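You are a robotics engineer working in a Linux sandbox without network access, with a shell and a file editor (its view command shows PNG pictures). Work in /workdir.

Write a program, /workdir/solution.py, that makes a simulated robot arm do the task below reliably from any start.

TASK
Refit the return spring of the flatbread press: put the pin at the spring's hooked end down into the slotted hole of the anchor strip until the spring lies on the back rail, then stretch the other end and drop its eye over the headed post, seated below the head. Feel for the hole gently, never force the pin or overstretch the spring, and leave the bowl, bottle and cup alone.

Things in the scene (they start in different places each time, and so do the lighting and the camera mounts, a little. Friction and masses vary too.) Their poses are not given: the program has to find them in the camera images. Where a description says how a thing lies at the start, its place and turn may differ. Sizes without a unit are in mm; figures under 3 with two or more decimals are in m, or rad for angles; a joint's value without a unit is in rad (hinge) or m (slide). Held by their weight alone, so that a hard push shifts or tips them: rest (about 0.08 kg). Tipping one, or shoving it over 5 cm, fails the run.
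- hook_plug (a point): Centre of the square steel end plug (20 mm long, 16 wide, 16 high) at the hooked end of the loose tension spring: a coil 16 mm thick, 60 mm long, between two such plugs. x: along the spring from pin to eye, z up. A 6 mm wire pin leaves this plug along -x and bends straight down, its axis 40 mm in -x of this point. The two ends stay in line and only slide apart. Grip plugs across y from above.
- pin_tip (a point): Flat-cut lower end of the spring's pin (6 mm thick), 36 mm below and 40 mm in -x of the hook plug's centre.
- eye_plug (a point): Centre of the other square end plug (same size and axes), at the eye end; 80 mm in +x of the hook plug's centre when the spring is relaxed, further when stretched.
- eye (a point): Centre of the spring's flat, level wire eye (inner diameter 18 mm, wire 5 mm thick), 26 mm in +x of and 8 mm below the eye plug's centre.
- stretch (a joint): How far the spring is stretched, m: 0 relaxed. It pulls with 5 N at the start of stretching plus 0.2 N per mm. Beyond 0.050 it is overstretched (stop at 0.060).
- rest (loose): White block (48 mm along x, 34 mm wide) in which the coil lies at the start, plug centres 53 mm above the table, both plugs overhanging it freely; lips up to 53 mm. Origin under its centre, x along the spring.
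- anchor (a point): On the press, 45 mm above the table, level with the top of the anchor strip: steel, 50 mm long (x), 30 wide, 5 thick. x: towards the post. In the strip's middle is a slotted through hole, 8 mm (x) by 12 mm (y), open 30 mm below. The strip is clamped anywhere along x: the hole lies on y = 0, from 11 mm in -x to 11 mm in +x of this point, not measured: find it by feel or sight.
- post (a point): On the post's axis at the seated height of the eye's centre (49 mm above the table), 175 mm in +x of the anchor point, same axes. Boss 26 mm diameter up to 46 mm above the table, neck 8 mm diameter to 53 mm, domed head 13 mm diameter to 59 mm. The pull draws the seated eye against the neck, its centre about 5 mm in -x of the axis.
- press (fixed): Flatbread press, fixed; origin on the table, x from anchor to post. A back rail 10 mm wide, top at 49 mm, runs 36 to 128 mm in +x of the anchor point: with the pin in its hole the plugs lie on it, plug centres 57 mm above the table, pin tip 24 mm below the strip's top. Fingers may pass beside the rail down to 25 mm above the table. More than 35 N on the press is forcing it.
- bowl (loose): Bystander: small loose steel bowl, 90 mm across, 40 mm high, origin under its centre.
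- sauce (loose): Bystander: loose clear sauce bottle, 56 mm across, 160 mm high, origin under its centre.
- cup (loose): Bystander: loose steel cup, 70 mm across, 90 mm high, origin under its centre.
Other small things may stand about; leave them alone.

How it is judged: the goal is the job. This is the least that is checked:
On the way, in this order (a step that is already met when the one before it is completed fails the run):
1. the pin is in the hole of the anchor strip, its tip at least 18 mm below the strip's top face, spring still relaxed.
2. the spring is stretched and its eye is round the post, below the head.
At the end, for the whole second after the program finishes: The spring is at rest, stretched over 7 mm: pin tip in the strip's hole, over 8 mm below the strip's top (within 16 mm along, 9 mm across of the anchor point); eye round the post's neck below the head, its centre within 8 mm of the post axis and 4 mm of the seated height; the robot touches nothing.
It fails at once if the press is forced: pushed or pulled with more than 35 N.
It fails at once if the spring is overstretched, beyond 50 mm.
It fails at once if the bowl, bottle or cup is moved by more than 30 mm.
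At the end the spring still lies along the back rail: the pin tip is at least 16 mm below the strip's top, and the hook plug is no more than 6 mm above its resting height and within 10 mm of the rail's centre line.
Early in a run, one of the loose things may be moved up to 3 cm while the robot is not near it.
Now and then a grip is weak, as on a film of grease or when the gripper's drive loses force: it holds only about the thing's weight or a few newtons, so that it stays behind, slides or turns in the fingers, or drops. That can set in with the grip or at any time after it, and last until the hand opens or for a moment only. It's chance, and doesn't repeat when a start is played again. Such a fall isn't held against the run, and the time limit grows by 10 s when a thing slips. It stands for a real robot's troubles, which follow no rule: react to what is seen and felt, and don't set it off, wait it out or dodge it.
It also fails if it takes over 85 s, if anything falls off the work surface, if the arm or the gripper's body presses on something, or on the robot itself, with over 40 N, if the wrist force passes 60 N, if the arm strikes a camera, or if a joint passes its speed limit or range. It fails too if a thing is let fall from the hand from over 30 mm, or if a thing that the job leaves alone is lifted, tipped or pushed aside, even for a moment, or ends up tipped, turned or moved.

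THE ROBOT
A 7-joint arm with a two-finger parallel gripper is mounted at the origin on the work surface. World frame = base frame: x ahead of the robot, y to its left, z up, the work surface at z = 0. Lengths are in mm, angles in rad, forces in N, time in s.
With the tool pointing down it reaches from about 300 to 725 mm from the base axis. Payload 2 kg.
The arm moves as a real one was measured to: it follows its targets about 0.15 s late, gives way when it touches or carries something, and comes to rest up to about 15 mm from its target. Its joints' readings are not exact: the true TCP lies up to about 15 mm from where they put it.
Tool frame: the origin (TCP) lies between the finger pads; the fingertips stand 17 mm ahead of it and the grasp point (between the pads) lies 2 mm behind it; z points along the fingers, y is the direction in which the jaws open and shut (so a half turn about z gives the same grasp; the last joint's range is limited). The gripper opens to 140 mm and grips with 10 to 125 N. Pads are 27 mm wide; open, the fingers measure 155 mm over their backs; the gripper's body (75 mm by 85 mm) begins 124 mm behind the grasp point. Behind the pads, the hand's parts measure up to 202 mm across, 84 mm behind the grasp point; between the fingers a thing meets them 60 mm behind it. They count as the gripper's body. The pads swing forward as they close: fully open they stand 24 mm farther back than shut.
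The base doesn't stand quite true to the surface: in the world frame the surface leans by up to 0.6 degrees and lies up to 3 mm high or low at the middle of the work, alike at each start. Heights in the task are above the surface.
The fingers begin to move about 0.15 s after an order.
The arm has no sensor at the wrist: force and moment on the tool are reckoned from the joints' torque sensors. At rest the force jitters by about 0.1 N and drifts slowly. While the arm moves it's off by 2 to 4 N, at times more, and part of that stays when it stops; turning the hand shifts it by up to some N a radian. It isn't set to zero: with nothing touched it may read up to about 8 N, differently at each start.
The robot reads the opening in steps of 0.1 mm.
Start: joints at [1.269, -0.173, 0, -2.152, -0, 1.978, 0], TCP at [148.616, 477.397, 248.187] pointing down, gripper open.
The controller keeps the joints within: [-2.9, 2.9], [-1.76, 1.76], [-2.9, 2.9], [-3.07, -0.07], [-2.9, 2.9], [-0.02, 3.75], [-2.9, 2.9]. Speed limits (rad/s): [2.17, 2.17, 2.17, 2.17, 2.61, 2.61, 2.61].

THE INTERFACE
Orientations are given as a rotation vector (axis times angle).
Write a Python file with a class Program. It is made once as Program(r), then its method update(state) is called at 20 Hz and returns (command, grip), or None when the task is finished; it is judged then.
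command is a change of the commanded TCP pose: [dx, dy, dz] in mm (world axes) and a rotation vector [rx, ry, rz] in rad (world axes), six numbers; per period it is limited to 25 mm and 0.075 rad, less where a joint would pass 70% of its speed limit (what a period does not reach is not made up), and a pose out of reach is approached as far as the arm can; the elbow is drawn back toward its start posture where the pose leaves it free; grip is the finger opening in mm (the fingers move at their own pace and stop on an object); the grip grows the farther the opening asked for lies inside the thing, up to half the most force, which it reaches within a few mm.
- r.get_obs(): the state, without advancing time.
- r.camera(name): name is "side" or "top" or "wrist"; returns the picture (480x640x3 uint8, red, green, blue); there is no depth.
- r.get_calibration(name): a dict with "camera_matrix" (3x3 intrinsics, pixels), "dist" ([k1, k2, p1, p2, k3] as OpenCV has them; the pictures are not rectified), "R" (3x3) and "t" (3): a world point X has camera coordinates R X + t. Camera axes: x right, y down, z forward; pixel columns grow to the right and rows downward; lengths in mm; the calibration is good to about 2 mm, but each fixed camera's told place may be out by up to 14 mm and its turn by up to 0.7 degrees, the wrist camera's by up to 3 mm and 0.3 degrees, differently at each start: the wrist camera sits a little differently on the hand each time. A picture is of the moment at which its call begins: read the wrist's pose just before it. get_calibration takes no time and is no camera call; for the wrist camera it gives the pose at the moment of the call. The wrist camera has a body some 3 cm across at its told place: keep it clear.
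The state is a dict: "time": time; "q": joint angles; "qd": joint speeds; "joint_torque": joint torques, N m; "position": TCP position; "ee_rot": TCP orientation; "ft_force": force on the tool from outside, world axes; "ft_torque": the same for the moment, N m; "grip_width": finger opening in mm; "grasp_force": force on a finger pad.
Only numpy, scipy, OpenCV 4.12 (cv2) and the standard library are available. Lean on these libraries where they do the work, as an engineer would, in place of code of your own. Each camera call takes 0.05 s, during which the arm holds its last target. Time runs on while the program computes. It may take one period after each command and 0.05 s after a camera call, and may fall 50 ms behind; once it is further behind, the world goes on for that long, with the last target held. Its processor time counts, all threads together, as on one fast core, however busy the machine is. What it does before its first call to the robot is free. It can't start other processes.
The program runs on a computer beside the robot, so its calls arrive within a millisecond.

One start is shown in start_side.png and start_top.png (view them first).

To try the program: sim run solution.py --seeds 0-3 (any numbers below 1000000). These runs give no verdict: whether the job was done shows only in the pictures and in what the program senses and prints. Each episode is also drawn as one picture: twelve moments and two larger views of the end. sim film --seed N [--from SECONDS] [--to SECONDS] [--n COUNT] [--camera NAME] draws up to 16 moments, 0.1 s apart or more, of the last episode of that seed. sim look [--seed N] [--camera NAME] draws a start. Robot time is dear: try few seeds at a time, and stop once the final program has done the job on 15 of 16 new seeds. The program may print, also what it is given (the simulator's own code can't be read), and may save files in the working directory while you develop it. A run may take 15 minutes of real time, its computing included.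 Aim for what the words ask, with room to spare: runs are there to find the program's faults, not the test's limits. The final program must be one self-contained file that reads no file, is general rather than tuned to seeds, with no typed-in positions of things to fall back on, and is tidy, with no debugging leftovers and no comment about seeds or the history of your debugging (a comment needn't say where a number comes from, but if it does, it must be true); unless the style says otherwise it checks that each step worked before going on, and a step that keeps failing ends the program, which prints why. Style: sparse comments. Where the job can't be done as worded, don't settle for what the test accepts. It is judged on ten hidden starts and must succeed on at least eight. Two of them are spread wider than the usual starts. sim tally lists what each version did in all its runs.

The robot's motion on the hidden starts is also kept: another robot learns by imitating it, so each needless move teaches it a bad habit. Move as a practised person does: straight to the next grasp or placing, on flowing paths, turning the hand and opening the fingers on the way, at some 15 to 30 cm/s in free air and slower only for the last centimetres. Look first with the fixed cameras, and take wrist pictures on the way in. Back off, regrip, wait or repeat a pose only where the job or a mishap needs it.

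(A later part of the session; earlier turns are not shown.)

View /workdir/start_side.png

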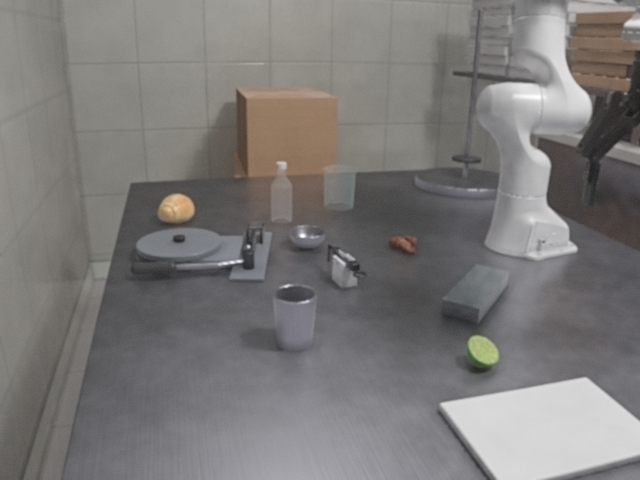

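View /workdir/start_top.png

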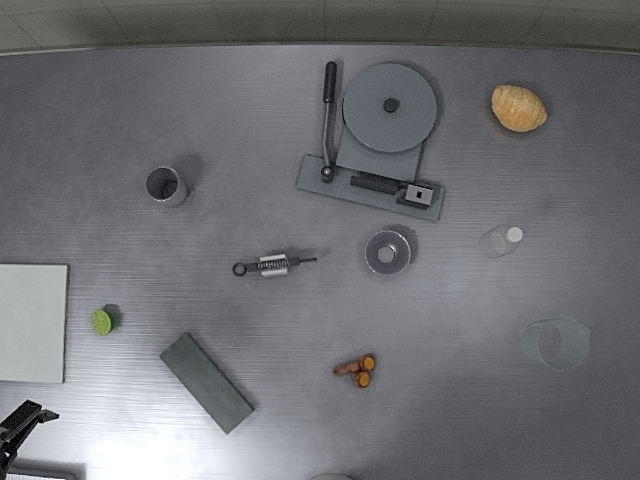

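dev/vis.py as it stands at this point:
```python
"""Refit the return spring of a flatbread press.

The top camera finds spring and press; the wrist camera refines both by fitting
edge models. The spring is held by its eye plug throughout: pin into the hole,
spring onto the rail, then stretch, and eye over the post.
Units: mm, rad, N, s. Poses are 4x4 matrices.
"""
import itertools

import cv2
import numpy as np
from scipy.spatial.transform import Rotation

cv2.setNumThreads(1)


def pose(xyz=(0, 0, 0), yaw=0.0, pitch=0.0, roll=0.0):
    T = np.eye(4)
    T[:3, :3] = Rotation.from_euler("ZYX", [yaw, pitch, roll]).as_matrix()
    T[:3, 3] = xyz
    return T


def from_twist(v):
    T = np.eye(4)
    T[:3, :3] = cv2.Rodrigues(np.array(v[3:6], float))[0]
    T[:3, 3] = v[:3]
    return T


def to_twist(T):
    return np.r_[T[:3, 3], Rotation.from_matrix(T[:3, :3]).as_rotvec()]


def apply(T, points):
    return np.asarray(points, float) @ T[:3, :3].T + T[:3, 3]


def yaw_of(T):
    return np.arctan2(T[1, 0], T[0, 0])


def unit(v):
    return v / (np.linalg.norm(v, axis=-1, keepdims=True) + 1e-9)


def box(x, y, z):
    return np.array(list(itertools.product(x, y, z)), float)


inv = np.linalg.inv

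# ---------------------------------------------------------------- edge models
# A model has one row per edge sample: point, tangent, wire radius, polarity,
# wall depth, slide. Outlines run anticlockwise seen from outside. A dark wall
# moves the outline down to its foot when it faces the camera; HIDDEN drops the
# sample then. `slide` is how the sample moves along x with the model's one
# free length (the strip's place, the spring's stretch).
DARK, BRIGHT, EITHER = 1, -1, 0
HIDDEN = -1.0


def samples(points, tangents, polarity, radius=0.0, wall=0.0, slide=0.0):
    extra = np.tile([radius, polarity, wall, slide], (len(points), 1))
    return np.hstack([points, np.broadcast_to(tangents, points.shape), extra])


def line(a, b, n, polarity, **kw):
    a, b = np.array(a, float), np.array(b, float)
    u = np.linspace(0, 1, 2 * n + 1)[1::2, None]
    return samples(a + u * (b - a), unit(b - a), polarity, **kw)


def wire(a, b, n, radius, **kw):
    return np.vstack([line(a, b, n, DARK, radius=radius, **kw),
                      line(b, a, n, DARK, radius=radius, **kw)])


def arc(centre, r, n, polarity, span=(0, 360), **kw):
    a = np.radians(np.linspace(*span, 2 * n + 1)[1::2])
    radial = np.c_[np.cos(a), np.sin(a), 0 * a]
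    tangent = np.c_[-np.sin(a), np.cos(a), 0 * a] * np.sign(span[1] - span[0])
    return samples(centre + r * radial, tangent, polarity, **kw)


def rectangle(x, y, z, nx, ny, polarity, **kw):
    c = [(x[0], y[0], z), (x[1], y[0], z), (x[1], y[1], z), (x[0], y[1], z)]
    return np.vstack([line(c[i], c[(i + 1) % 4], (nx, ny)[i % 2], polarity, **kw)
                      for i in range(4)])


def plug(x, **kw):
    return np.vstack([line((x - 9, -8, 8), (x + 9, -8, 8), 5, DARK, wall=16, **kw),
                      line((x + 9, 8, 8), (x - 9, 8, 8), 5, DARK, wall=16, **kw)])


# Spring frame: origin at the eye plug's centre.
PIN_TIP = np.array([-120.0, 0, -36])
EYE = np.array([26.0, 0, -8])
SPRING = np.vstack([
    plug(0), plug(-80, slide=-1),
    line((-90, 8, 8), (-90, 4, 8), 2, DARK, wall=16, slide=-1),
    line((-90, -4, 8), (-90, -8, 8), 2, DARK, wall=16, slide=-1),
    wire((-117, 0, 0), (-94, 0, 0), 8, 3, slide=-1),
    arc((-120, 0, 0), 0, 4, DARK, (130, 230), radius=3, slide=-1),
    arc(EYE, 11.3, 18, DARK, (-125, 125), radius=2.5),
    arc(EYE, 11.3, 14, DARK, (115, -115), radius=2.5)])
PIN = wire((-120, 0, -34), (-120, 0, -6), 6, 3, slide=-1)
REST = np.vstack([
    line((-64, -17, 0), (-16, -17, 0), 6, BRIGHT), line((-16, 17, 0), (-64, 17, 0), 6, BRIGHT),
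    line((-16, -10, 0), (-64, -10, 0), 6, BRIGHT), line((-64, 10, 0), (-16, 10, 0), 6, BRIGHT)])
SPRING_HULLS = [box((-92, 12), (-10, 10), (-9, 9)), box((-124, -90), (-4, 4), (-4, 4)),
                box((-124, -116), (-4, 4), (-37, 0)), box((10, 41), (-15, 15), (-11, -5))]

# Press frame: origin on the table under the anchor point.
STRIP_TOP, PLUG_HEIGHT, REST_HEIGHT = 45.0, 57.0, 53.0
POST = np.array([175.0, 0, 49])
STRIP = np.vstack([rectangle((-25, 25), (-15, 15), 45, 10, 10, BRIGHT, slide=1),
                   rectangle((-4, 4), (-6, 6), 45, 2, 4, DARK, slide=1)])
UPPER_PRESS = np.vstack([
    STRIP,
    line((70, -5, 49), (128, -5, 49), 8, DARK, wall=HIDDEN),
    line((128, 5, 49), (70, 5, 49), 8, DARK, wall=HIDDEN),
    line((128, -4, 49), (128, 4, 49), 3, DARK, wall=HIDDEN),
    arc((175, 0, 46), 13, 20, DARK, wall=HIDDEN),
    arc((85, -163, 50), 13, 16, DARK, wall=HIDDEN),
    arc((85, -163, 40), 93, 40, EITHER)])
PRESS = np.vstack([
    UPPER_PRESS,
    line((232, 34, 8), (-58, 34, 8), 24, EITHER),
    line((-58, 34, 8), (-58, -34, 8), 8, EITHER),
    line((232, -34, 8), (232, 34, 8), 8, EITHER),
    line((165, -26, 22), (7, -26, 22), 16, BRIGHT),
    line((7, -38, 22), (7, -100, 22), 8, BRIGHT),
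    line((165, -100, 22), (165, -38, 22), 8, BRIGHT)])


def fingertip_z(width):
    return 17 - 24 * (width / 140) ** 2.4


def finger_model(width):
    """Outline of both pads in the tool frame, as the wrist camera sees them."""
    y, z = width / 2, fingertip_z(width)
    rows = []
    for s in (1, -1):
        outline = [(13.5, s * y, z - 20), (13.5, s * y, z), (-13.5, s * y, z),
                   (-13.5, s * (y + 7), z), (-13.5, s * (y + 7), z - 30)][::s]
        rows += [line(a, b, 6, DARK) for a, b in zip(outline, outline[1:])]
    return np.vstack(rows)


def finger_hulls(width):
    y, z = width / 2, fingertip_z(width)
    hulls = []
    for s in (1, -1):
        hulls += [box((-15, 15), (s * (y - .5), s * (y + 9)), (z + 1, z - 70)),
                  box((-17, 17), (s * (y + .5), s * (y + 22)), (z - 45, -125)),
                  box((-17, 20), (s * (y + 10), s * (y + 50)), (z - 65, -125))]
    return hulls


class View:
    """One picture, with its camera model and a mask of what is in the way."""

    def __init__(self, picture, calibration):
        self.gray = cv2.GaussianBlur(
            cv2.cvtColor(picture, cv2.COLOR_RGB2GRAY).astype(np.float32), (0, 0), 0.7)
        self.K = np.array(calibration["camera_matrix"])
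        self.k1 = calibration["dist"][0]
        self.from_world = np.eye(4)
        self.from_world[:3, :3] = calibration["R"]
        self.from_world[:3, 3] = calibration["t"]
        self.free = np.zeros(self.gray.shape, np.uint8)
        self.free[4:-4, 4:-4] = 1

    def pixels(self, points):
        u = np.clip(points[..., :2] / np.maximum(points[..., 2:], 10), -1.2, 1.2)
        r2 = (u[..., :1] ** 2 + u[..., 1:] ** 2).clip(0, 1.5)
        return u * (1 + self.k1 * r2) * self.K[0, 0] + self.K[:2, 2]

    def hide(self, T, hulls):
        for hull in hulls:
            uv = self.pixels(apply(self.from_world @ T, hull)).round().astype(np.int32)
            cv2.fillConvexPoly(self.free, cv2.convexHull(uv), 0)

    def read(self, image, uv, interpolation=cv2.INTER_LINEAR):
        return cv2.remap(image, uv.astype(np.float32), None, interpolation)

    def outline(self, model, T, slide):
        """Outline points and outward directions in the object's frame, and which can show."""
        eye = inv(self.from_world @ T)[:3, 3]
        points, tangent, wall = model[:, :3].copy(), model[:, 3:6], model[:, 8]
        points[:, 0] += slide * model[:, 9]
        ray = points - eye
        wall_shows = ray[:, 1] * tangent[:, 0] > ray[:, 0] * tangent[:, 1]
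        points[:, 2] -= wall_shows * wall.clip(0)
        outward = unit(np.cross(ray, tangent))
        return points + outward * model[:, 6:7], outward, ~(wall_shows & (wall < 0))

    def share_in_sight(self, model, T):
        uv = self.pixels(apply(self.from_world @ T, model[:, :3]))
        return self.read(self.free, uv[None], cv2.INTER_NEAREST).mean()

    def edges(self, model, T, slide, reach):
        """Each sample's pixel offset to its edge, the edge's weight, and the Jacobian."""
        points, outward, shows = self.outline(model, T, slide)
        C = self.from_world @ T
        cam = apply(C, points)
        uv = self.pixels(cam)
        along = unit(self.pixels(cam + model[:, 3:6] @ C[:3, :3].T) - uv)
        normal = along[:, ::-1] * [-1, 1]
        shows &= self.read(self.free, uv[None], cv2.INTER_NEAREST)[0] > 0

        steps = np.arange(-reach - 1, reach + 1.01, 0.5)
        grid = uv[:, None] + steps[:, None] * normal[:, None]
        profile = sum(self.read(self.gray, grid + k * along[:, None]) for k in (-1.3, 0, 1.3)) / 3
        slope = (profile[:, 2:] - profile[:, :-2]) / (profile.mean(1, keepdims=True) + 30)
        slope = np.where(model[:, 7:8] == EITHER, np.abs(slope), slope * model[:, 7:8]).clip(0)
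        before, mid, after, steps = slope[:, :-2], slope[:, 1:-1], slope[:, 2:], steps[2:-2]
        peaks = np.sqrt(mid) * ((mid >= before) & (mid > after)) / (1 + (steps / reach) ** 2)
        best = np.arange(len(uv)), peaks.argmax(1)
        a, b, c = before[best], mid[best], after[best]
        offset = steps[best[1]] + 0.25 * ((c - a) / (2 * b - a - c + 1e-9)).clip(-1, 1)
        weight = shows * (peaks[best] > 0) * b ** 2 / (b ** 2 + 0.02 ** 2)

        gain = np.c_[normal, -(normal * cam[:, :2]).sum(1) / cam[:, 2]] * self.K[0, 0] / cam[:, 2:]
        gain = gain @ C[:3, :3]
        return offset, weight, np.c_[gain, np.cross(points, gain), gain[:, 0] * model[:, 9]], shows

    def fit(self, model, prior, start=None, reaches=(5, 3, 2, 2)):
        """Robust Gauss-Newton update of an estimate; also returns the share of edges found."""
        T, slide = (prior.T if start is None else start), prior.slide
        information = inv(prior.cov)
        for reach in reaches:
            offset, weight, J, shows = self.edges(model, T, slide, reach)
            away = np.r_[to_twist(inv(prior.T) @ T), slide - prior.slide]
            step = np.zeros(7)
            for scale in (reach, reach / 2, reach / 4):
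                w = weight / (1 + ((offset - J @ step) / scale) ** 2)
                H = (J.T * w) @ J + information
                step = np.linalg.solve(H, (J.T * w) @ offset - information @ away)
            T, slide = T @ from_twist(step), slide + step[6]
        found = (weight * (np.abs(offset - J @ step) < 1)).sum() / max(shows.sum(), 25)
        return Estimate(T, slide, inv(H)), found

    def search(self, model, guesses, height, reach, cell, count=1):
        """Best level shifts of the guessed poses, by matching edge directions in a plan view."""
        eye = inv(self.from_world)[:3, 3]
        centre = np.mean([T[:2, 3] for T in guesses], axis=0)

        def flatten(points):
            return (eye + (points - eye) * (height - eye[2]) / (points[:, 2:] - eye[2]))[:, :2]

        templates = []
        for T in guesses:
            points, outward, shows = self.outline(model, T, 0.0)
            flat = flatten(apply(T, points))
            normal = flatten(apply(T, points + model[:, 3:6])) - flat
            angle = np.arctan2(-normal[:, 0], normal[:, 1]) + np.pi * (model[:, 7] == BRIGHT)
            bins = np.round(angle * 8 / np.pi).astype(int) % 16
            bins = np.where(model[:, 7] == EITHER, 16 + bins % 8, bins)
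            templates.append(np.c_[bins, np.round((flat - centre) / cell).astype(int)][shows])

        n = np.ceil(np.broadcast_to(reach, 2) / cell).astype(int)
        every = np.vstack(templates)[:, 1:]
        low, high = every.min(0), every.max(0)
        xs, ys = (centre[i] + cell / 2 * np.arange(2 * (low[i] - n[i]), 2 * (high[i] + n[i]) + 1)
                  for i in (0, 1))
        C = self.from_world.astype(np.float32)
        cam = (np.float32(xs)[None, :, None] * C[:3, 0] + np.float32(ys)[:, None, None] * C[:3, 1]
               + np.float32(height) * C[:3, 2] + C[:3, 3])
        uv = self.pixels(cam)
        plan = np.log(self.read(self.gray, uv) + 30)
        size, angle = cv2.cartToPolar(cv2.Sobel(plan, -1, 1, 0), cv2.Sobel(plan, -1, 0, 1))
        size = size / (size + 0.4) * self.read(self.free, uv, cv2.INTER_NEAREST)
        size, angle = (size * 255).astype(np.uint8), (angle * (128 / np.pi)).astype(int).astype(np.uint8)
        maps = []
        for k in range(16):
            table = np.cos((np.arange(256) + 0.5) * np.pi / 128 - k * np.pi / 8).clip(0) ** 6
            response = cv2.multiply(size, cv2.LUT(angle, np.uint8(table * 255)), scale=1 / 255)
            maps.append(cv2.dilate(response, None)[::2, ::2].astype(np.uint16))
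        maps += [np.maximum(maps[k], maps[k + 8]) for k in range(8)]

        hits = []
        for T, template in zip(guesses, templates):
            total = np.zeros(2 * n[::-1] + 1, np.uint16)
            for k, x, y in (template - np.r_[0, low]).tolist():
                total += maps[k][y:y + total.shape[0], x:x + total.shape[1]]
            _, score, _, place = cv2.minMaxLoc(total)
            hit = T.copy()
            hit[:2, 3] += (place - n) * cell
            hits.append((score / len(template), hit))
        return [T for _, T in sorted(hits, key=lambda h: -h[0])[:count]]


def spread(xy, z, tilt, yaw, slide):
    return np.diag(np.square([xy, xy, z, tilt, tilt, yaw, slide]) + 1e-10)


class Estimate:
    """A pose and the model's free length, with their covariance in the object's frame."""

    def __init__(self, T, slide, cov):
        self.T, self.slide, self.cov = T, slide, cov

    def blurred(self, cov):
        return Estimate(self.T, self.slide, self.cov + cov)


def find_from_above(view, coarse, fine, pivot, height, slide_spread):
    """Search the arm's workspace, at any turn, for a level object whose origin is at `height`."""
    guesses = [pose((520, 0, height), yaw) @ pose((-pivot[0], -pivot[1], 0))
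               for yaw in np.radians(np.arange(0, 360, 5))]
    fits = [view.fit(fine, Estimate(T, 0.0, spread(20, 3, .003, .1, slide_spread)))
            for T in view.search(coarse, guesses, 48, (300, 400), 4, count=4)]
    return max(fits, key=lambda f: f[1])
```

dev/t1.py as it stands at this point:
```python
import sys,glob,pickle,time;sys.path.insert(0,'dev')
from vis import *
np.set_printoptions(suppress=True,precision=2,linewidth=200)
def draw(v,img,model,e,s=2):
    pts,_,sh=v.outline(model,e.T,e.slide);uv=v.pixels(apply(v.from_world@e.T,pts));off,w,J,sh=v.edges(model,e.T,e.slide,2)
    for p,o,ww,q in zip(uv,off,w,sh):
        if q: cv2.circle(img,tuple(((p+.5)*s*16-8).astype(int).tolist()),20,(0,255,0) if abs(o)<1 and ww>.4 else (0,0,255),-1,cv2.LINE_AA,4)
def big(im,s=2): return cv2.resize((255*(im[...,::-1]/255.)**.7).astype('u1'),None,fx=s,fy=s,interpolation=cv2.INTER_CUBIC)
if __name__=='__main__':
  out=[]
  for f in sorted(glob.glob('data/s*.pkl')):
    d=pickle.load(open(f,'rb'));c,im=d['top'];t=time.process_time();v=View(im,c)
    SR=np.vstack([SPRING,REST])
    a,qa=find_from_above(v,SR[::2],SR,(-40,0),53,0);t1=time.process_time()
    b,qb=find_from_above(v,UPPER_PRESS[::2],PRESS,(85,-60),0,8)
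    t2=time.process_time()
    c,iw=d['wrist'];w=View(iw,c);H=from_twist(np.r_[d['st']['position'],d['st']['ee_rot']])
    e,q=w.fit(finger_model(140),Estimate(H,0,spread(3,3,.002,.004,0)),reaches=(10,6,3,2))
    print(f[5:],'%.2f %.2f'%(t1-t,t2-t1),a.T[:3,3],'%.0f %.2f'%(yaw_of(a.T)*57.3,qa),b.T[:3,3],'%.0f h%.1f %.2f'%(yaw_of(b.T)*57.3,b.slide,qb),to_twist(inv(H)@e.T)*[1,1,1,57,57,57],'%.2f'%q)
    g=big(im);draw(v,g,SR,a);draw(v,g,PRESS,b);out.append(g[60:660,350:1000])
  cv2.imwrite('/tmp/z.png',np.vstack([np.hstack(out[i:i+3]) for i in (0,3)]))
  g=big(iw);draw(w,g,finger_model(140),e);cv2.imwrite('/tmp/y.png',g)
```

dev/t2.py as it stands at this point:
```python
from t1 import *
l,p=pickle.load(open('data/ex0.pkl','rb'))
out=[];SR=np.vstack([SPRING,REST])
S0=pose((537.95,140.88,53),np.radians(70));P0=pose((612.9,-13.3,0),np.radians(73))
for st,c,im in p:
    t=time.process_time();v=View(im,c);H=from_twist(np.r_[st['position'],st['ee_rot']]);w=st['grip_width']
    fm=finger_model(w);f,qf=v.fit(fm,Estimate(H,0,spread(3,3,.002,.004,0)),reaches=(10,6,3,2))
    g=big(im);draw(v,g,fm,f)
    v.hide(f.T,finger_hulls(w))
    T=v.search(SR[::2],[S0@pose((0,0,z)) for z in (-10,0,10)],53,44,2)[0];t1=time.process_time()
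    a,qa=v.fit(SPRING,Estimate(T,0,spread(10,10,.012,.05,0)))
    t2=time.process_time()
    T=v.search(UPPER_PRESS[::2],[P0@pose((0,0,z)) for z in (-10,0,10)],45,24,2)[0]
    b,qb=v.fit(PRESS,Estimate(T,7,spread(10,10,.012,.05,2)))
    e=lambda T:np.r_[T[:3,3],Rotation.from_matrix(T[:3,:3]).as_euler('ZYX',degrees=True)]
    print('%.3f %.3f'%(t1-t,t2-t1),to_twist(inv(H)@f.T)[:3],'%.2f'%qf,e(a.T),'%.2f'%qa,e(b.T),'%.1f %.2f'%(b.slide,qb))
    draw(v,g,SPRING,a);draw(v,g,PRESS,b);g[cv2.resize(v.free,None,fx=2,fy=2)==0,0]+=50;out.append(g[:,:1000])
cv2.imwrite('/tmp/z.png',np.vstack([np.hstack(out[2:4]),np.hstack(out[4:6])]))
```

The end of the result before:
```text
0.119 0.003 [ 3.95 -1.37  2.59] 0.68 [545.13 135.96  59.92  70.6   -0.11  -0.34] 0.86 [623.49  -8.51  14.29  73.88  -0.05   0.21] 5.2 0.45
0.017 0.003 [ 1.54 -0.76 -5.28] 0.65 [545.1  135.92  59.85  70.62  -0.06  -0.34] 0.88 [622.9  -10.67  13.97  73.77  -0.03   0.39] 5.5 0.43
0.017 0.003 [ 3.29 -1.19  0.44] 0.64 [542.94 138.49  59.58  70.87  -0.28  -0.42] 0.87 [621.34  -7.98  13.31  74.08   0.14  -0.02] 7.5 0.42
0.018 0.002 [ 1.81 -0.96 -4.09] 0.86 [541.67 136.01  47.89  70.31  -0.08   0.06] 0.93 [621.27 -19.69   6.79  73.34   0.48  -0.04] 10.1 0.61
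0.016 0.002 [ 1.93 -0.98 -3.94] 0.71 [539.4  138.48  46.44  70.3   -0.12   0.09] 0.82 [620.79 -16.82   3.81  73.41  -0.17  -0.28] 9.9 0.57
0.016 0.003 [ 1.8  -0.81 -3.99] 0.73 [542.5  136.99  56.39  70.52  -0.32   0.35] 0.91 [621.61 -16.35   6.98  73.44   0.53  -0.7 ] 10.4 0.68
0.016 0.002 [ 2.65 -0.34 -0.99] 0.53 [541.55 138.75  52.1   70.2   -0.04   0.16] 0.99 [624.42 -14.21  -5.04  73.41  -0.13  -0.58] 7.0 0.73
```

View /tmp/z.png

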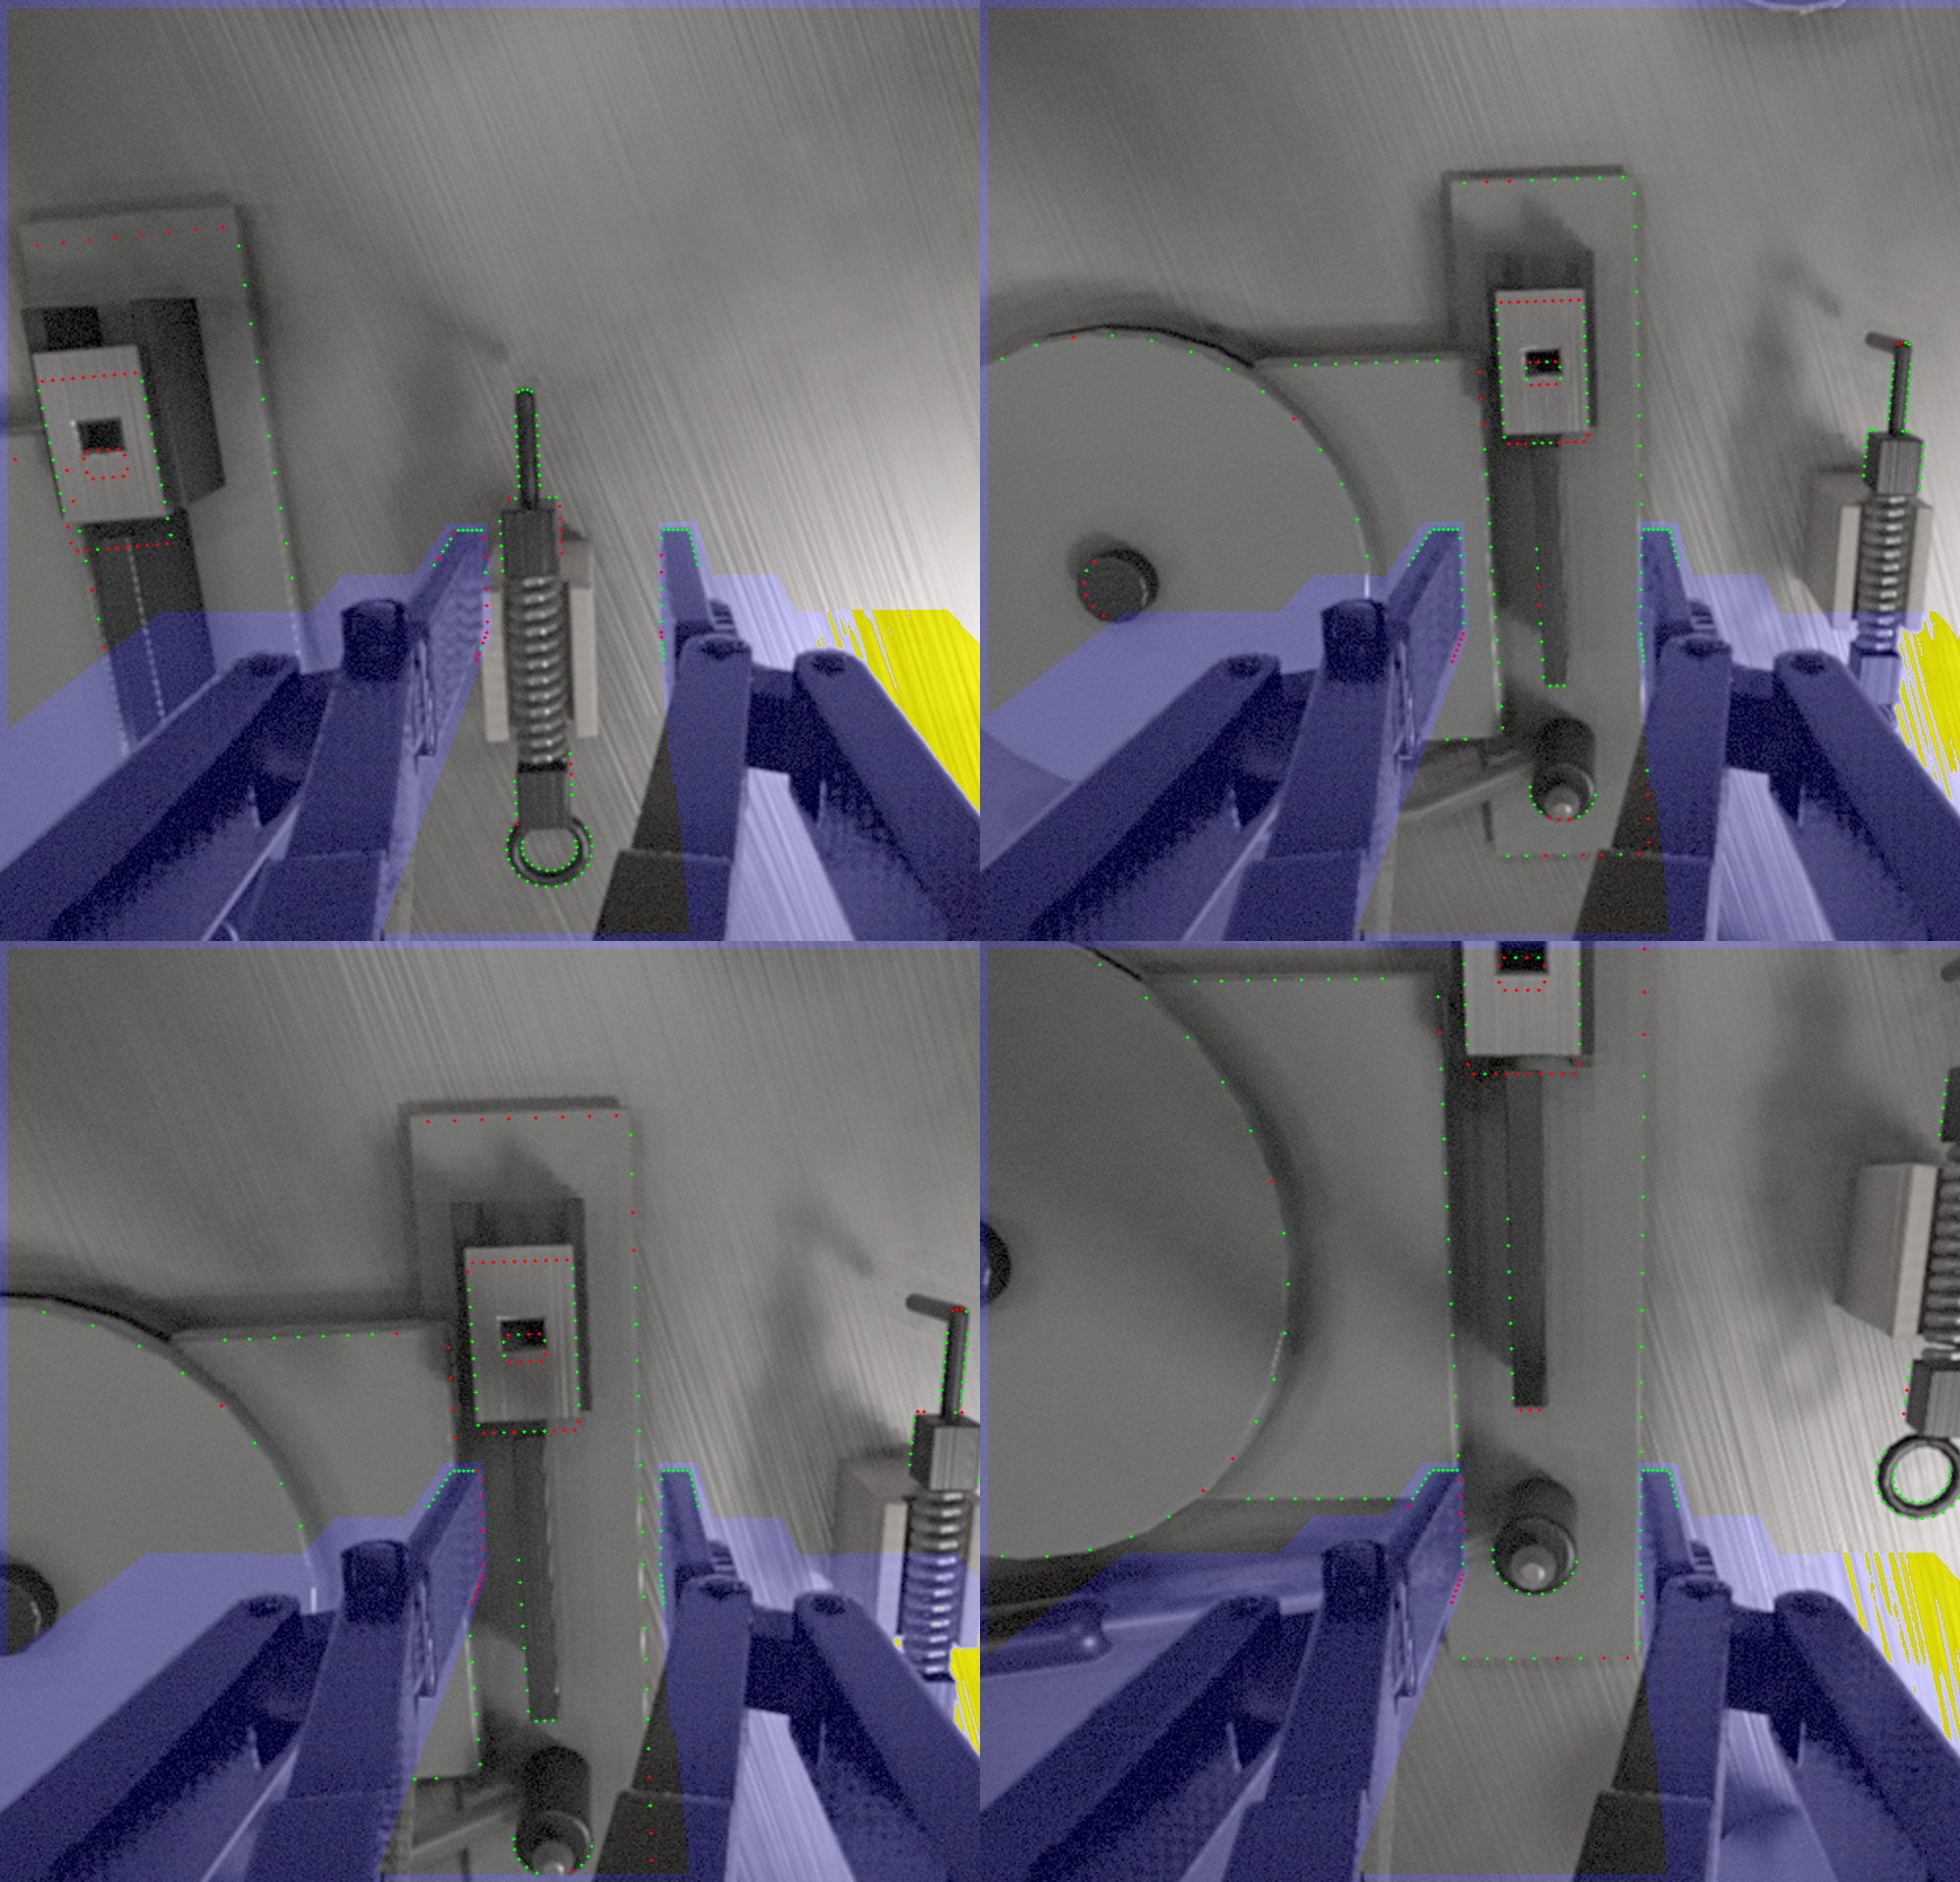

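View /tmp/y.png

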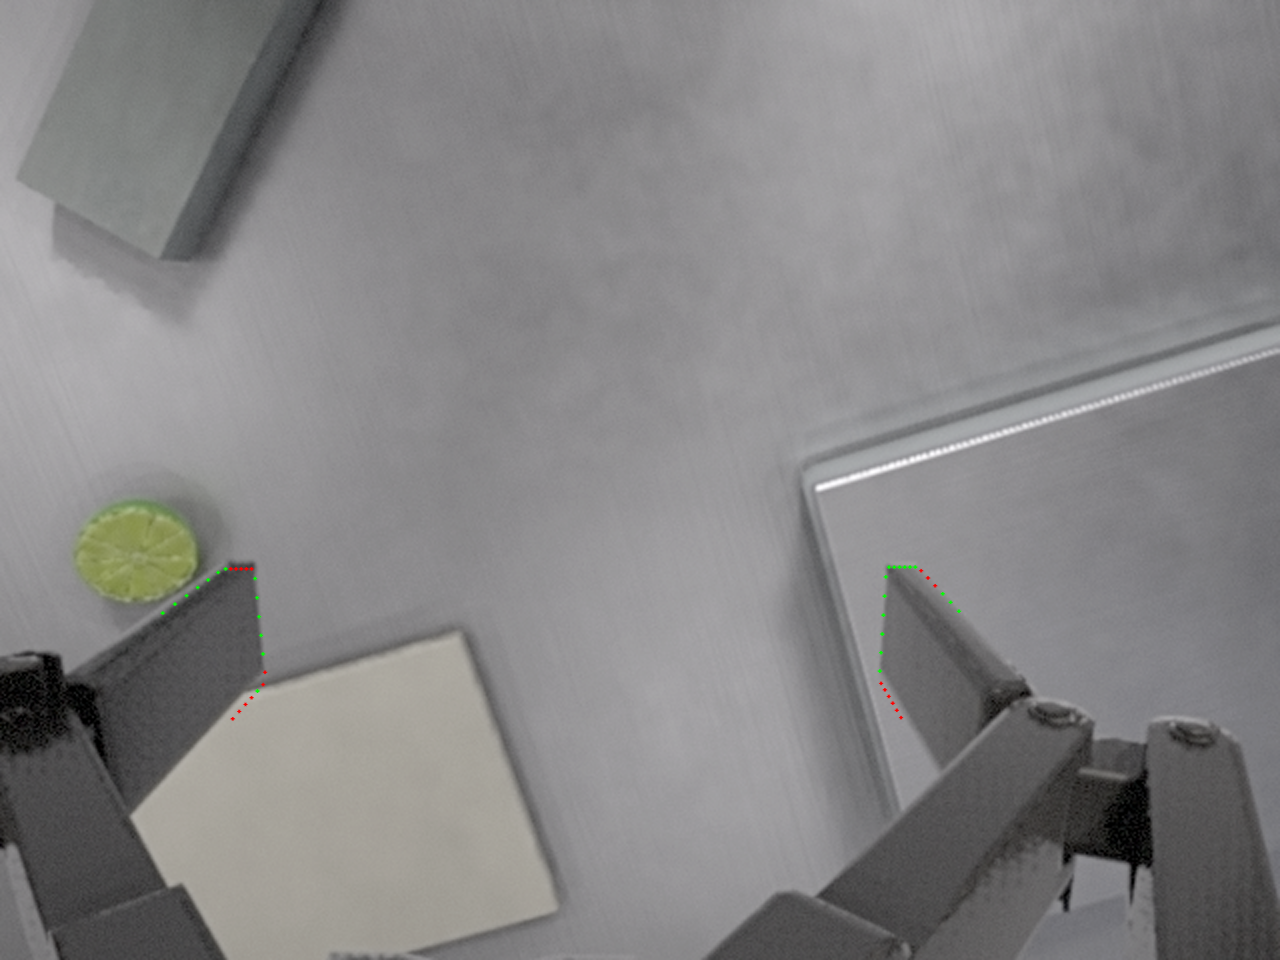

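```bash
cd /workdir; python3 - <<'E'
s=open('dev/vis.py').read()
s=s.replace("def search(self, model, guesses, height, reach, cell, count=1):","def search(self, model, guesses, height, reach, cell, slide=0.0, count=1):").replace("self.outline(model, T, 0.0)","self.outline(model, T, slide)")
open('dev/vis.py','w').write(s)
E
cat > dev/t3.py <<'E'
from t1 import *
def fm(y,z,a,th):
    rows = []
    for s in (1, -1):
        outline = [(a, s * y, z - 20), (a, s * y, z), (-a, s * y, z),(-a, s * (y + th), z), (-a, s * (y + th), z - 30)][::s]
        rows += [line(p, q, 6, DARK) for p, q in zip(outline, outline[1:])]
    return np.vstack(rows)
V=[]
for f in sorted(glob.glob('data/s*.pkl')):
    d=pickle.load(open(f,'rb'));c,iw=d['wrist'];V.append((View(iw,c),from_twist(np.r_[d['st']['position'],d['st']['ee_rot']])))
for a in (11,12,12.5,13,13.5):
  for th in (6.5,7,7.5):
    m=fm(70,-9,a,th);R=[]
    for w,H in V:
        e,q=w.fit(m,Estimate(H,0,spread(2,2,.002,.004,0)),reaches=(10,6,3,2));off,wt,_,_=w.edges(m,e.T,0,3)
        R.append(np.r_[to_twist(inv(H)@e.T)[:3],q,off.reshape(8,6).mean(1)])
    print(a,th,np.median(R,0),np.std(R,0)[:4])
E
python3 dev/t3.py; sed -i 's/45,24,2)/45,24,2,7)/' dev/t2.py; python3 dev/t2.py
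```

```text
11 6.5 [-1.76 -0.54 -0.86  0.7  -0.66 -0.23  0.63 -0.61 -0.04  0.14 -0.13  0.  ] [1.18 1.14 1.25 0.07]
11 7 [-1.46 -0.45 -0.58  0.61 -0.53 -0.27  1.02 -0.69 -0.31  0.51 -0.45  0.66] [1.2  1.14 1.21 0.09]
11 7.5 [-0.82 -0.43 -0.32  0.54 -0.19 -0.25  0.72 -0.37 -0.32  0.91 -0.72  1.04] [1.2  1.17 1.08 0.06]
12 6.5 [-0.73 -0.51 -0.87  0.77  0.61 -0.3   0.48 -0.51  0.06  0.18 -0.19  0.69] [1.2  1.14 1.21 0.06]
12 7 [-0.53 -0.45 -0.71  0.77  0.94 -0.3   0.59 -0.81 -0.17  0.48 -0.47  0.3 ] [1.21 1.15 1.18 0.08]
12 7.5 [-0.35 -0.42 -0.32  0.68  0.5  -0.26  1.07 -0.66 -0.62  0.67 -0.65  0.13] [1.24 1.15 1.23 0.07]
12.5 6.5 [-0.3  -0.52 -0.98  0.81 -0.02 -0.25  0.27 -0.84 -0.06  0.01 -0.01 -0.22] [1.2  1.15 1.18 0.08]
12.5 7 [-0.16 -0.5  -0.84  0.77  0.01 -0.18  0.47 -1.18 -0.65  0.16 -0.14 -0.42] [1.21 1.16 1.17 0.1 ]
12.5 7.5 [-0.12 -0.51 -0.77  0.68 -0.1  -0.17  0.65 -1.33 -1.51  0.13 -0.13 -0.38] [1.24 1.16 1.15 0.08]
13 6.5 [ 0.07 -0.53 -1.15  0.79 -0.61 -0.12  0.19 -1.06 -0.3  -0.04 -0.01 -1.42] [1.17 1.15 1.21 0.11]
13 7 [ 0.15 -0.51 -1.09  0.7  -0.69 -0.14  0.22 -1.31 -0.92  0.08 -0.09 -1.6 ] [1.19 1.16 1.18 0.13]
13 7.5 [ 0.08 -0.51 -1.16  0.6  -0.53 -0.06 -0.27 -1.12 -1.81 -0.07 -0.03 -1.44] [1.2  1.16 1.16 0.05]
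13.5 6.5 [ 0.64 -0.53 -1.05  0.69 -1.2  -0.29  0.36 -0.86 -0.22  0.04 -0.13 -1.71] [1.19 1.15 1.21 0.09]
13.5 7 [ 0.77 -0.44 -1.02  0.63 -1.46 -0.09  0.3  -1.07 -0.82  0.18 -0.17 -1.65] [1.24 1.17 1.14 0.09]
13.5 7.5 [ 0.83 -0.43 -0.98  0.51 -1.11 -0.07  0.24 -1.31 -1.74  0.05 -0.14 -1.57] [1.2  1.16 1.07 0.06]
0.108 0.003 [ 3.95 -1.37  2.59] 0.68 [545.13 135.96  59.92  70.6   -0.11  -0.34] 0.86 [621.43 -17.03  13.46  73.52   0.03   0.1 ] 6.2 0.88
0.018 0.004 [ 1.54 -0.76 -5.28] 0.65 [545.1  135.92  59.85  70.62  -0.06  -0.34] 0.88 [621.28 -17.31  13.66  73.7    0.1    0.16] 6.4 0.86
0.018 0.003 [ 3.29 -1.19  0.44] 0.64 [542.94 138.49  59.58  70.87  -0.28  -0.42] 0.87 [620.06 -14.49  12.03  73.62   0.16   0.06] 6.3 0.79
0.017 0.002 [ 1.81 -0.96 -4.09] 0.86 [541.67 136.01  47.89  70.31  -0.08   0.06] 0.93 [621.44 -20.27   8.37  73.36   0.7   -0.72] 6.6 0.81
0.017 0.003 [ 1.93 -0.98 -3.94] 0.71 [539.4  138.48  46.44  70.3   -0.12   0.09] 0.82 [620.43 -18.37   6.64  73.53   0.11  -0.52] 7.0 0.82
0.018 0.003 [ 1.8  -0.81 -3.99] 0.73 [542.5  136.99  56.39  70.52  -0.32   0.35] 0.91 [621.67 -16.47   6.72  73.5    0.37  -0.67] 5.8 0.78
0.017 0.003 [ 2.65 -0.34 -0.99] 0.53 [541.55 138.75  52.1   70.2   -0.04   0.16] 0.99 [624.42 -14.21  -5.04  73.41  -0.13  -0.58] 7.0 0.73
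```

```bash
cd /workdir; python3 - <<'E'
s=open('dev/vis.py').read()
a=s.index("def fingertip_z");b=s.index("class View")
s=s[:a]+'''# Hand frame: at the TCP, x as the tool's, z up the fingers.
FLIP = pose(roll=np.pi)


def fingertip(width):
    return 24 * (width / 140) ** 2.4 - 17


def pad_model(width):
    """Outline of both pads as the wrist camera sees them."""
    x, y, z = 12.6, width / 2 + 0.7, fingertip(width) + 0.7
    rows = []
    for s in (1, -1):
        corners = [(x, s * y, z + 20), (x, s * y, z), (-x, s * y, z),
                   (-x, s * (y + 6.2), z), (-x, s * (y + 6.2), z + 30)][::-s]
        rows += [line(a, b, 6, DARK) for a, b in zip(corners, corners[1:])]
    return np.vstack(rows)


def finger_hulls(width):
    y, z = width / 2, fingertip(width)
    hulls = []
    for s in (1, -1):
        hulls += [box((-14.5, 14.5), (s * y, s * (y + 9)), (z - 1, z + 70)),
                  box((-12, 17), (s * (y + 1), s * (y + 20)), (z + 45, 125)),
                  box((-10, 20), (s * (y + 10), s * (y + 42)), (z + 65, 125)),
                  box((14, 24), (s * (y - 5), s * (y + 20)), (z + 75, 125))]
    return hulls


'''+s[b:]
open('dev/vis.py','w').write(s)
E
cat > dev/ctl.py <<'E'


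# --------------------------------------------------------------------- motion
PERIOD, LAG = 0.05, 0.16


def coordinates(T):
    return np.r_[T[:3, 3], Rotation.from_matrix(T[:3, :3]).as_euler("ZYX")]


def from_coordinates(c):
    return pose(c[:3], *c[3:])


def raised(T, dz):
    return pose((0, 0, dz)) @ T


def ease(u):
    u = min(max(u, 0.0), 1.0)
    return u - np.sin(2 * np.pi * u) / (2 * np.pi) * 0.5 - np.sin(np.pi * u) * np.cos(np.pi * u) * 0 if False else (1 - np.cos(np.pi * u)) / 2


class Arm:
    """Makes the measured hand follow a reference pose, against lag, friction and load."""

    def __init__(self, state):
        self.sense(state)
        self.reference = coordinates(self.hand)
        self.history = [np.r_[self.time, self.reference]]
        self.sent = self.hand.copy()
        self.bias = np.zeros(6)
        self.focus = np.zeros(3)
        self.opening = self.width

    def sense(self, state):
        self.time = state["time"]
        self.hand = from_twist(np.r_[state["position"], state["ee_rot"]]) @ FLIP
        self.force = np.array(state["ft_force"])
        self.moment = np.array(state["ft_torque"])
        self.width = state["grip_width"]

    def error_to(self, T):
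        turn = Rotation.from_matrix(T[:3, :3] @ self.hand[:3, :3].T).as_rotvec()
        return np.r_[apply(T, self.focus) - apply(self.hand, self.focus), turn]

    def command(self):
        dt = min(self.time - self.history[-1][0], 2 * PERIOD)
        self.history = self.history[-12:] + [np.r_[self.time, self.reference]]
        past = np.array(self.history)
        due = [np.interp(self.time - LAG, past[:, 0], column) for column in past[:, 1:].T]
        self.error = self.error_to(from_coordinates(due))
        self.bias += dt * self.error * [3, 3, 3, 2, 2, 2]
        self.bias = self.bias.clip(-BIAS_LIMIT, BIAS_LIMIT)

        target = from_coordinates(self.reference)
        point = apply(target, self.focus) + self.bias[:3]
        target[:3, :3] = Rotation.from_rotvec(self.bias[3:]).as_matrix() @ target[:3, :3]
        shift = point - target[:3, :3] @ self.focus - self.sent[:3, 3]
        turn = Rotation.from_matrix(target[:3, :3] @ self.sent[:3, :3].T).as_rotvec()
        scale = 1 / max(1, np.linalg.norm(shift) / 24.5, np.linalg.norm(turn) / 0.07)
        self.sent[:3, 3] += shift * scale
        self.sent[:3, :3] = Rotation.from_rotvec(turn * scale).as_matrix() @ self.sent[:3, :3]
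        return np.r_[shift, turn] * scale, self.opening

    def set_focus(self, point):
        """Choose the point of the hand whose position matters most."""
        lever = self.hand[:3, :3] @ (point - self.focus)
        self.bias[:3] += np.cross(self.bias[3:], lever)
        self.focus = np.array(point, float)

    def glide(self, *legs):
        """Follow overlapping legs (goal function, start time, duration); goals may drift."""
        start, t0 = self.reference.copy(), self.time
        goals = [coordinates(goal()) for goal, _, _ in legs]
        last = self.time
        while True:
            t = self.time - t0 + PERIOD
            blend, last = min((self.time - last) / 0.15, 1), self.time
            self.reference, previous = start.copy(), start
            for point, (goal, begin, duration) in zip(goals, legs):
                point += blend * (coordinates(goal()) - point)
                self.reference += ease((t - begin) / duration) * (point - previous)
                previous = point
            yield t >= max(begin + duration for _, begin, duration in legs) - 1e-6


BIAS_LIMIT = np.array([35, 35, 20, .15, .15, .15])
GRIP = pose((1, 0, 12))
OPEN = 48
PIVOT = 42.5


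class Program:
    def __init__(self, r):
        self.r = r
        self.arm = None
        self.steps = self.job()

    def update(self, state):
        if self.arm is None:
            self.arm = Arm(state)
        self.arm.sense(state)
        if next(self.steps, "done") == "done":
            return None
        return self.arm.command()

    def wrist_view(self):
        arm = self.arm
        calibration, hand, width = self.r.get_calibration("wrist"), arm.hand, arm.width
        view = View(self.r.camera("wrist"), calibration)
        view.from_world = view.from_world @ hand @ self.mount @ inv(hand)
        view.hand = hand
        view.hide(hand, finger_hulls(width))
        arm.sense(self.r.get_obs())
        self.next_look = arm.time + 0.14
        return view

    def survey(self):
        arm = self.arm
        calibration = self.r.get_calibration("wrist")
        view = View(self.r.camera("wrist"), calibration)
        pads, found = view.fit(pad_model(arm.width), Estimate(arm.hand, 0, spread(1.5, 1.5, .002, .003, 0)),
                               reaches=(10, 6, 3, 2))
        self.mount = inv(arm.hand) @ pads.T
        view = View(self.r.camera("top"), self.r.get_calibration("top"))
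        on_rest = np.vstack([SPRING, REST])
        spring, a = find_from_above(view, on_rest[::2], on_rest, (-40, 0), REST_HEIGHT, 0)
        press, b = find_from_above(view, UPPER_PRESS[::2], PRESS, (85, -60), 0, 8)
        self.spring, self.press = spring, press
        self.press.cov = spread(20, 15, .012, .03, 1)
        self.top = inv(spring.T) @ press.T
        self.seen = self.press_seen = False
        self.next_look = 0
        arm.sense(self.r.get_obs())
        print('survey', to_twist(self.mount)[:3], found, a, b, press.slide)

    def track_spring(self):
        if self.arm.time < self.next_look:
            return
        c = self.r.get_calibration("wrist")
        uv = (np.array(c["R"]) @ apply(self.spring.T, [[-120, 0, 0], [40, 0, 0]]).T).T + c["t"]
        if np.abs(uv[:, :2] / uv[:, 2:]).max() > 0.5:
            return
        view = self.wrist_view()
        if view.share_in_sight(SPRING, self.spring.T) < 0.6:
            return
        found = 0
        if self.seen:
            prior = Estimate(self.spring.T, 0, spread(3, 2, .0003, .01, 0))
            new, found = view.fit(SPRING, prior)
        if found < 0.6:
            T = view.search(np.vstack([SPRING, REST])[::2], [raised(self.spring.T, z) for z in (-10, 0, 10)], 53, 60, 2)[0]
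            new, found = view.fit(SPRING, Estimate(T, 0, spread(10, 8, .0003, .05, 0)))
        self.note('spring', view, SPRING, new, found)
        if found > 0.6:
            self.spring, self.seen = new, True

    def track_held(self):
        if self.arm.time < self.next_look:
            return
        view = self.wrist_view()
        prior = Estimate(view.hand @ self.held.T, self.held.slide, self.held.cov + spread(.1, .05, 0, .001, self.loose))
        new, found = view.fit(SPRING, prior)
        self.note('held', view, SPRING, new, found)
        if found > 0.5:
            self.held = Estimate(inv(view.hand) @ new.T, new.slide, new.cov)
        view.hide(new.T, SPRING_HULLS)
        view.hide(new.T @ pose((-new.slide, 0, 0)), SPRING_HULLS[:3])
        if view.share_in_sight(PRESS, self.press.T) < 0.25:
            return
        found = 0
        if self.press_seen:
            new, found = view.fit(PRESS, self.press.blurred(spread(1, 1, .001, .002, 0)))
        if found < 0.5:
            T = view.search(PRESS[::2], [raised(self.press.T, z) for z in (-6, 0, 6)], 40, 36, 2, self.press.slide)[0]
            new, found = view.fit(PRESS, Estimate(T, self.press.slide, spread(10, 8, .012, .03, 1)))
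        self.note('press', view, PRESS, new, found)
        if found > 0.5:
            self.press, self.press_seen = new, True

    def note(self, *a):
        pass

    def laid(self, lift=0.0, tilt=0.0, stretch=0.0):
        """Hand pose that holds the spring with its pin on the hole's axis, tilted about the hole."""
        return (self.press.T @ pose((self.press.slide, 0, PIVOT + lift), pitch=-tilt)
                @ pose((120 + stretch, 0, PLUG_HEIGHT - PIVOT)) @ inv(self.held.T))

    def over_post(self, height, short=0.0):
        run, rise = POST[0] - short - self.press.slide, height - PIVOT
        length = np.sqrt(run ** 2 + rise ** 2 - 6.5 ** 2)
        return self.laid(0, np.arctan2(rise, run) - np.arctan2(6.5, length), length - 146)

    def move(self, *legs, look=None, until=None, extra=1.5):
        end = None
        for done in self.arm.glide(*legs):
            yield
            if done:
                end = end or self.arm.time + extra
                if until is None or until() or self.arm.time > end:
                    return
            if look:
                look()

    def near(self, goal, tol):
        return lambda: (np.abs(self.arm.error_to(goal())[:3]) < tol).all()

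    def wait(self, t):
        end = self.arm.time + t
        while self.arm.time < end:
            yield

    def job(self):
        arm = self.arm
        self.survey()
        grasp = lambda: self.spring.T @ GRIP
        arm.opening = OPEN
        t = max(1.2, np.linalg.norm(grasp()[:2, 3] - arm.hand[:2, 3]) / 190)
        self.phase = 'approach'
        yield from self.move((lambda: raised(grasp(), 85), 0, t), (grasp, t - 0.5, 1.2), look=self.track_spring, until=self.near(grasp, 1))
        self.phase = 'close'
        arm.opening = 0
        yield from self.wait(0.55)
        c = coordinates(inv(arm.hand) @ self.spring.T)
        print('held', c, arm.width)
        c[[1, 3, 5]] = 0
        self.held = Estimate(from_coordinates(c), 0, spread(1, 1, .002, .005, 0))
        self.loose = 0
        self.press.T = self.spring.T @ self.top
        arm.set_focus(apply(self.held.T, PIN_TIP))
        up = raised(arm.hand, 55)
        t = max(0.9, np.linalg.norm(self.laid()[:2, 3] - arm.hand[:2, 3]) / 160)
        self.phase = 'carry'
        above = lambda: self.laid(29)
        yield from self.move((lambda: up, 0, 0.7), (lambda: self.laid(50), 0.45, t), (above, t + 0.15, 0.7), look=self.track_held, until=self.near(above, [.5, .5, 1.5]))
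        self.phase = 'insert'
        tilt = 0.07 if self.press.slide > 6 else 0
        yield from self.move((lambda: self.laid(17), 0, 0.9), (lambda: self.laid(0, tilt), 0.7, 0.8), look=self.track_held)
        yield from self.wait(0.2)
        self.phase = 'stretch'
        self.loose = 5
        arm.set_focus(apply(self.held.T, EYE))
        above = lambda: self.over_post(66)
        yield from self.move((lambda: self.laid(0, 0.11), 0, 0.6), (above, 0.55, 1.0), look=self.track_held, until=self.near(above, .7))
        self.phase = 'drop'
        down = lambda: self.over_post(49)
        yield from self.move((down, 0, 1.0), look=self.track_held, until=self.near(down, 1))
        self.phase = 'ease'
        yield from self.move((lambda: self.over_post(49, 6), 0, 0.5), look=self.track_held)
        yield from self.wait(0.2)
        self.phase = 'open'
        arm.opening = OPEN
        yield from self.wait(0.35)
        up = raised(arm.hand, 60)
        yield from self.move((lambda: up, 0, 0.7))
        self.note('end', self.wrist_view(), PRESS, self.press, 0)
E
sed -i 's/    return u - np.sin.* else (1/    return (1/' dev/ctl.py
cat > dev/log.py <<'E'

import pickle as _pk
_Base = Program
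class _Robot:
    def __init__(s, r): s.r=r; s.pics=[]
    def __getattr__(s, k): return getattr(s.r, k)
    def camera(s, n):
        st=s.r.get_obs(); c=s.r.get_calibration(n); im=s.r.camera(n); s.pics.append((n,st,c,im)); return im
class Program(_Base):
    def __init__(s, r):
        np.set_printoptions(suppress=True,precision=2,linewidth=200)
        s.rr=_Robot(r); _Base.__init__(s, s.rr); s.L=[]; s.N=[]; s.phase=''
    def note(s, name, view, model, e, found):
        s.N.append((name,len(s.rr.pics)-1,s.phase,view.from_world,view.hand,e.T.copy(),e.slide,found))
    def update(s, st):
        try: out=_Base.update(s, st)
        except Exception:
            import traceback; traceback.print_exc(); out=None
        a=s.arm
        s.L.append(dict(st=st,t=a.time,phase=s.phase,ref=a.reference.copy(),hand=a.hand.copy(),bias=a.bias.copy(),err=getattr(a,'error',np.zeros(6)).copy(),F=a.force,M=a.moment,w=a.width,
           press=(s.press.T.copy(),s.press.slide) if hasattr(s,'press') else None, held=s.held.T.copy() if getattr(s,'held',None) else None,out=out))
        if out is None:
            k=int(abs([p for p in s.rr.pics if p[0]=='top'][0][2]['t'][0])*1000)
            _pk.dump((s.L,s.N,s.rr.pics),open(f'/workdir/data/r{k}.pkl','wb')); print('log',k)
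        return out
E
cat > dev/show.py <<'E'
import sys,pickle;sys.path.insert(0,'dev')
from all import *
from t1 import big,draw
np.set_printoptions(suppress=True,precision=1,linewidth=220,floatmode='fixed',sign=' ')
L,N,P=pickle.load(open(f'data/r{sys.argv[1]}.pkl','rb'));mode=sys.argv[2]
D=np.array([1,1,1,57.3,57.3,57.3])
t0,t1=(float(sys.argv[3]),float(sys.argv[4])) if len(sys.argv)>4 else (0,999)
if 'n' in mode:
  for name,i,ph,C,H,T,sl,f in N:
    if t0<=P[i][1]['time']<=t1: print(i,'%.2f'%P[i][1]['time'],ph,name,np.array2string(coordinates(inv(H)@T if name=='held' else T)*D,precision=2),'%.1f %.2f'%(sl,f))
if 'l' in mode:
  for l in L:
    if not t0<=l['t']<=t1: continue
    s=''
    if l['held'] is not None:
        R=l['press'][0][:3,:3];S=inv(l['press'][0])@l['hand']@l['held']
        s='tip%s eye%s p%.1f'%(apply(S,PIN_TIP)-[l['press'][1],0,45],apply(S,EYE)-POST,coordinates(S)[4]*57.3)
    R=l['hand'][:3,:3];r6=np.kron(np.eye(2),R)
    print('%.2f'%l['t'],l['phase'][:5],'e',l['err']@r6*D,'b',l['bias']@r6*D,'F',l['F']@R,'My%.2f'%(l['M']@R)[1],'w%.1f g%.0f'%(l['w'],l['st']['grasp_force']),s)
if 'i' in mode:
  ids=[int(x) for x in sys.argv[5].split(',')];out=[]
  for i in ids:
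    g=big(P[i][3])
    for name,j,ph,C,H,T,sl,f in N:
        if j==i:
            v=View(P[i][3],P[i][2]);v.from_world=C;v.hide(H,finger_hulls(P[i][1]['grip_width']))
            draw(v,g,PRESS if name in('press','end') else SPRING,Estimate(T,sl,0))
    out.append(g[:,280:920])
  while len(out)%3: out.append(out[0]*0)
  cv2.imwrite('/tmp/z.png',np.vstack([np.hstack(out[i:i+3]) for i in range(0,len(out),3)]))
E
cat dev/vis.py dev/ctl.py dev/log.py > dev/all.py; sim run dev/all.py --seeds 3
```

```text
seed 3: ran (19.12 s, 0.28 s of it while the program computed)
  peaks (forces smoothed over 0.04 s; joint_speed as a share of its limit): {'wrist_N': 26.16, 'joint_speed': 0.48}
  printed:
    survey [-0.29  0.27  1.54] 0.898180041273179 0.9915050050313492 0.8808777569829812 -8.982001091867813
    held [ -1.8   -0.32 -13.39  -0.     0.     0.01] 12.075000000000001
    log 1863
seed 3 drawn, picture: /workdir/pics/film_16_3.png
1 run
```

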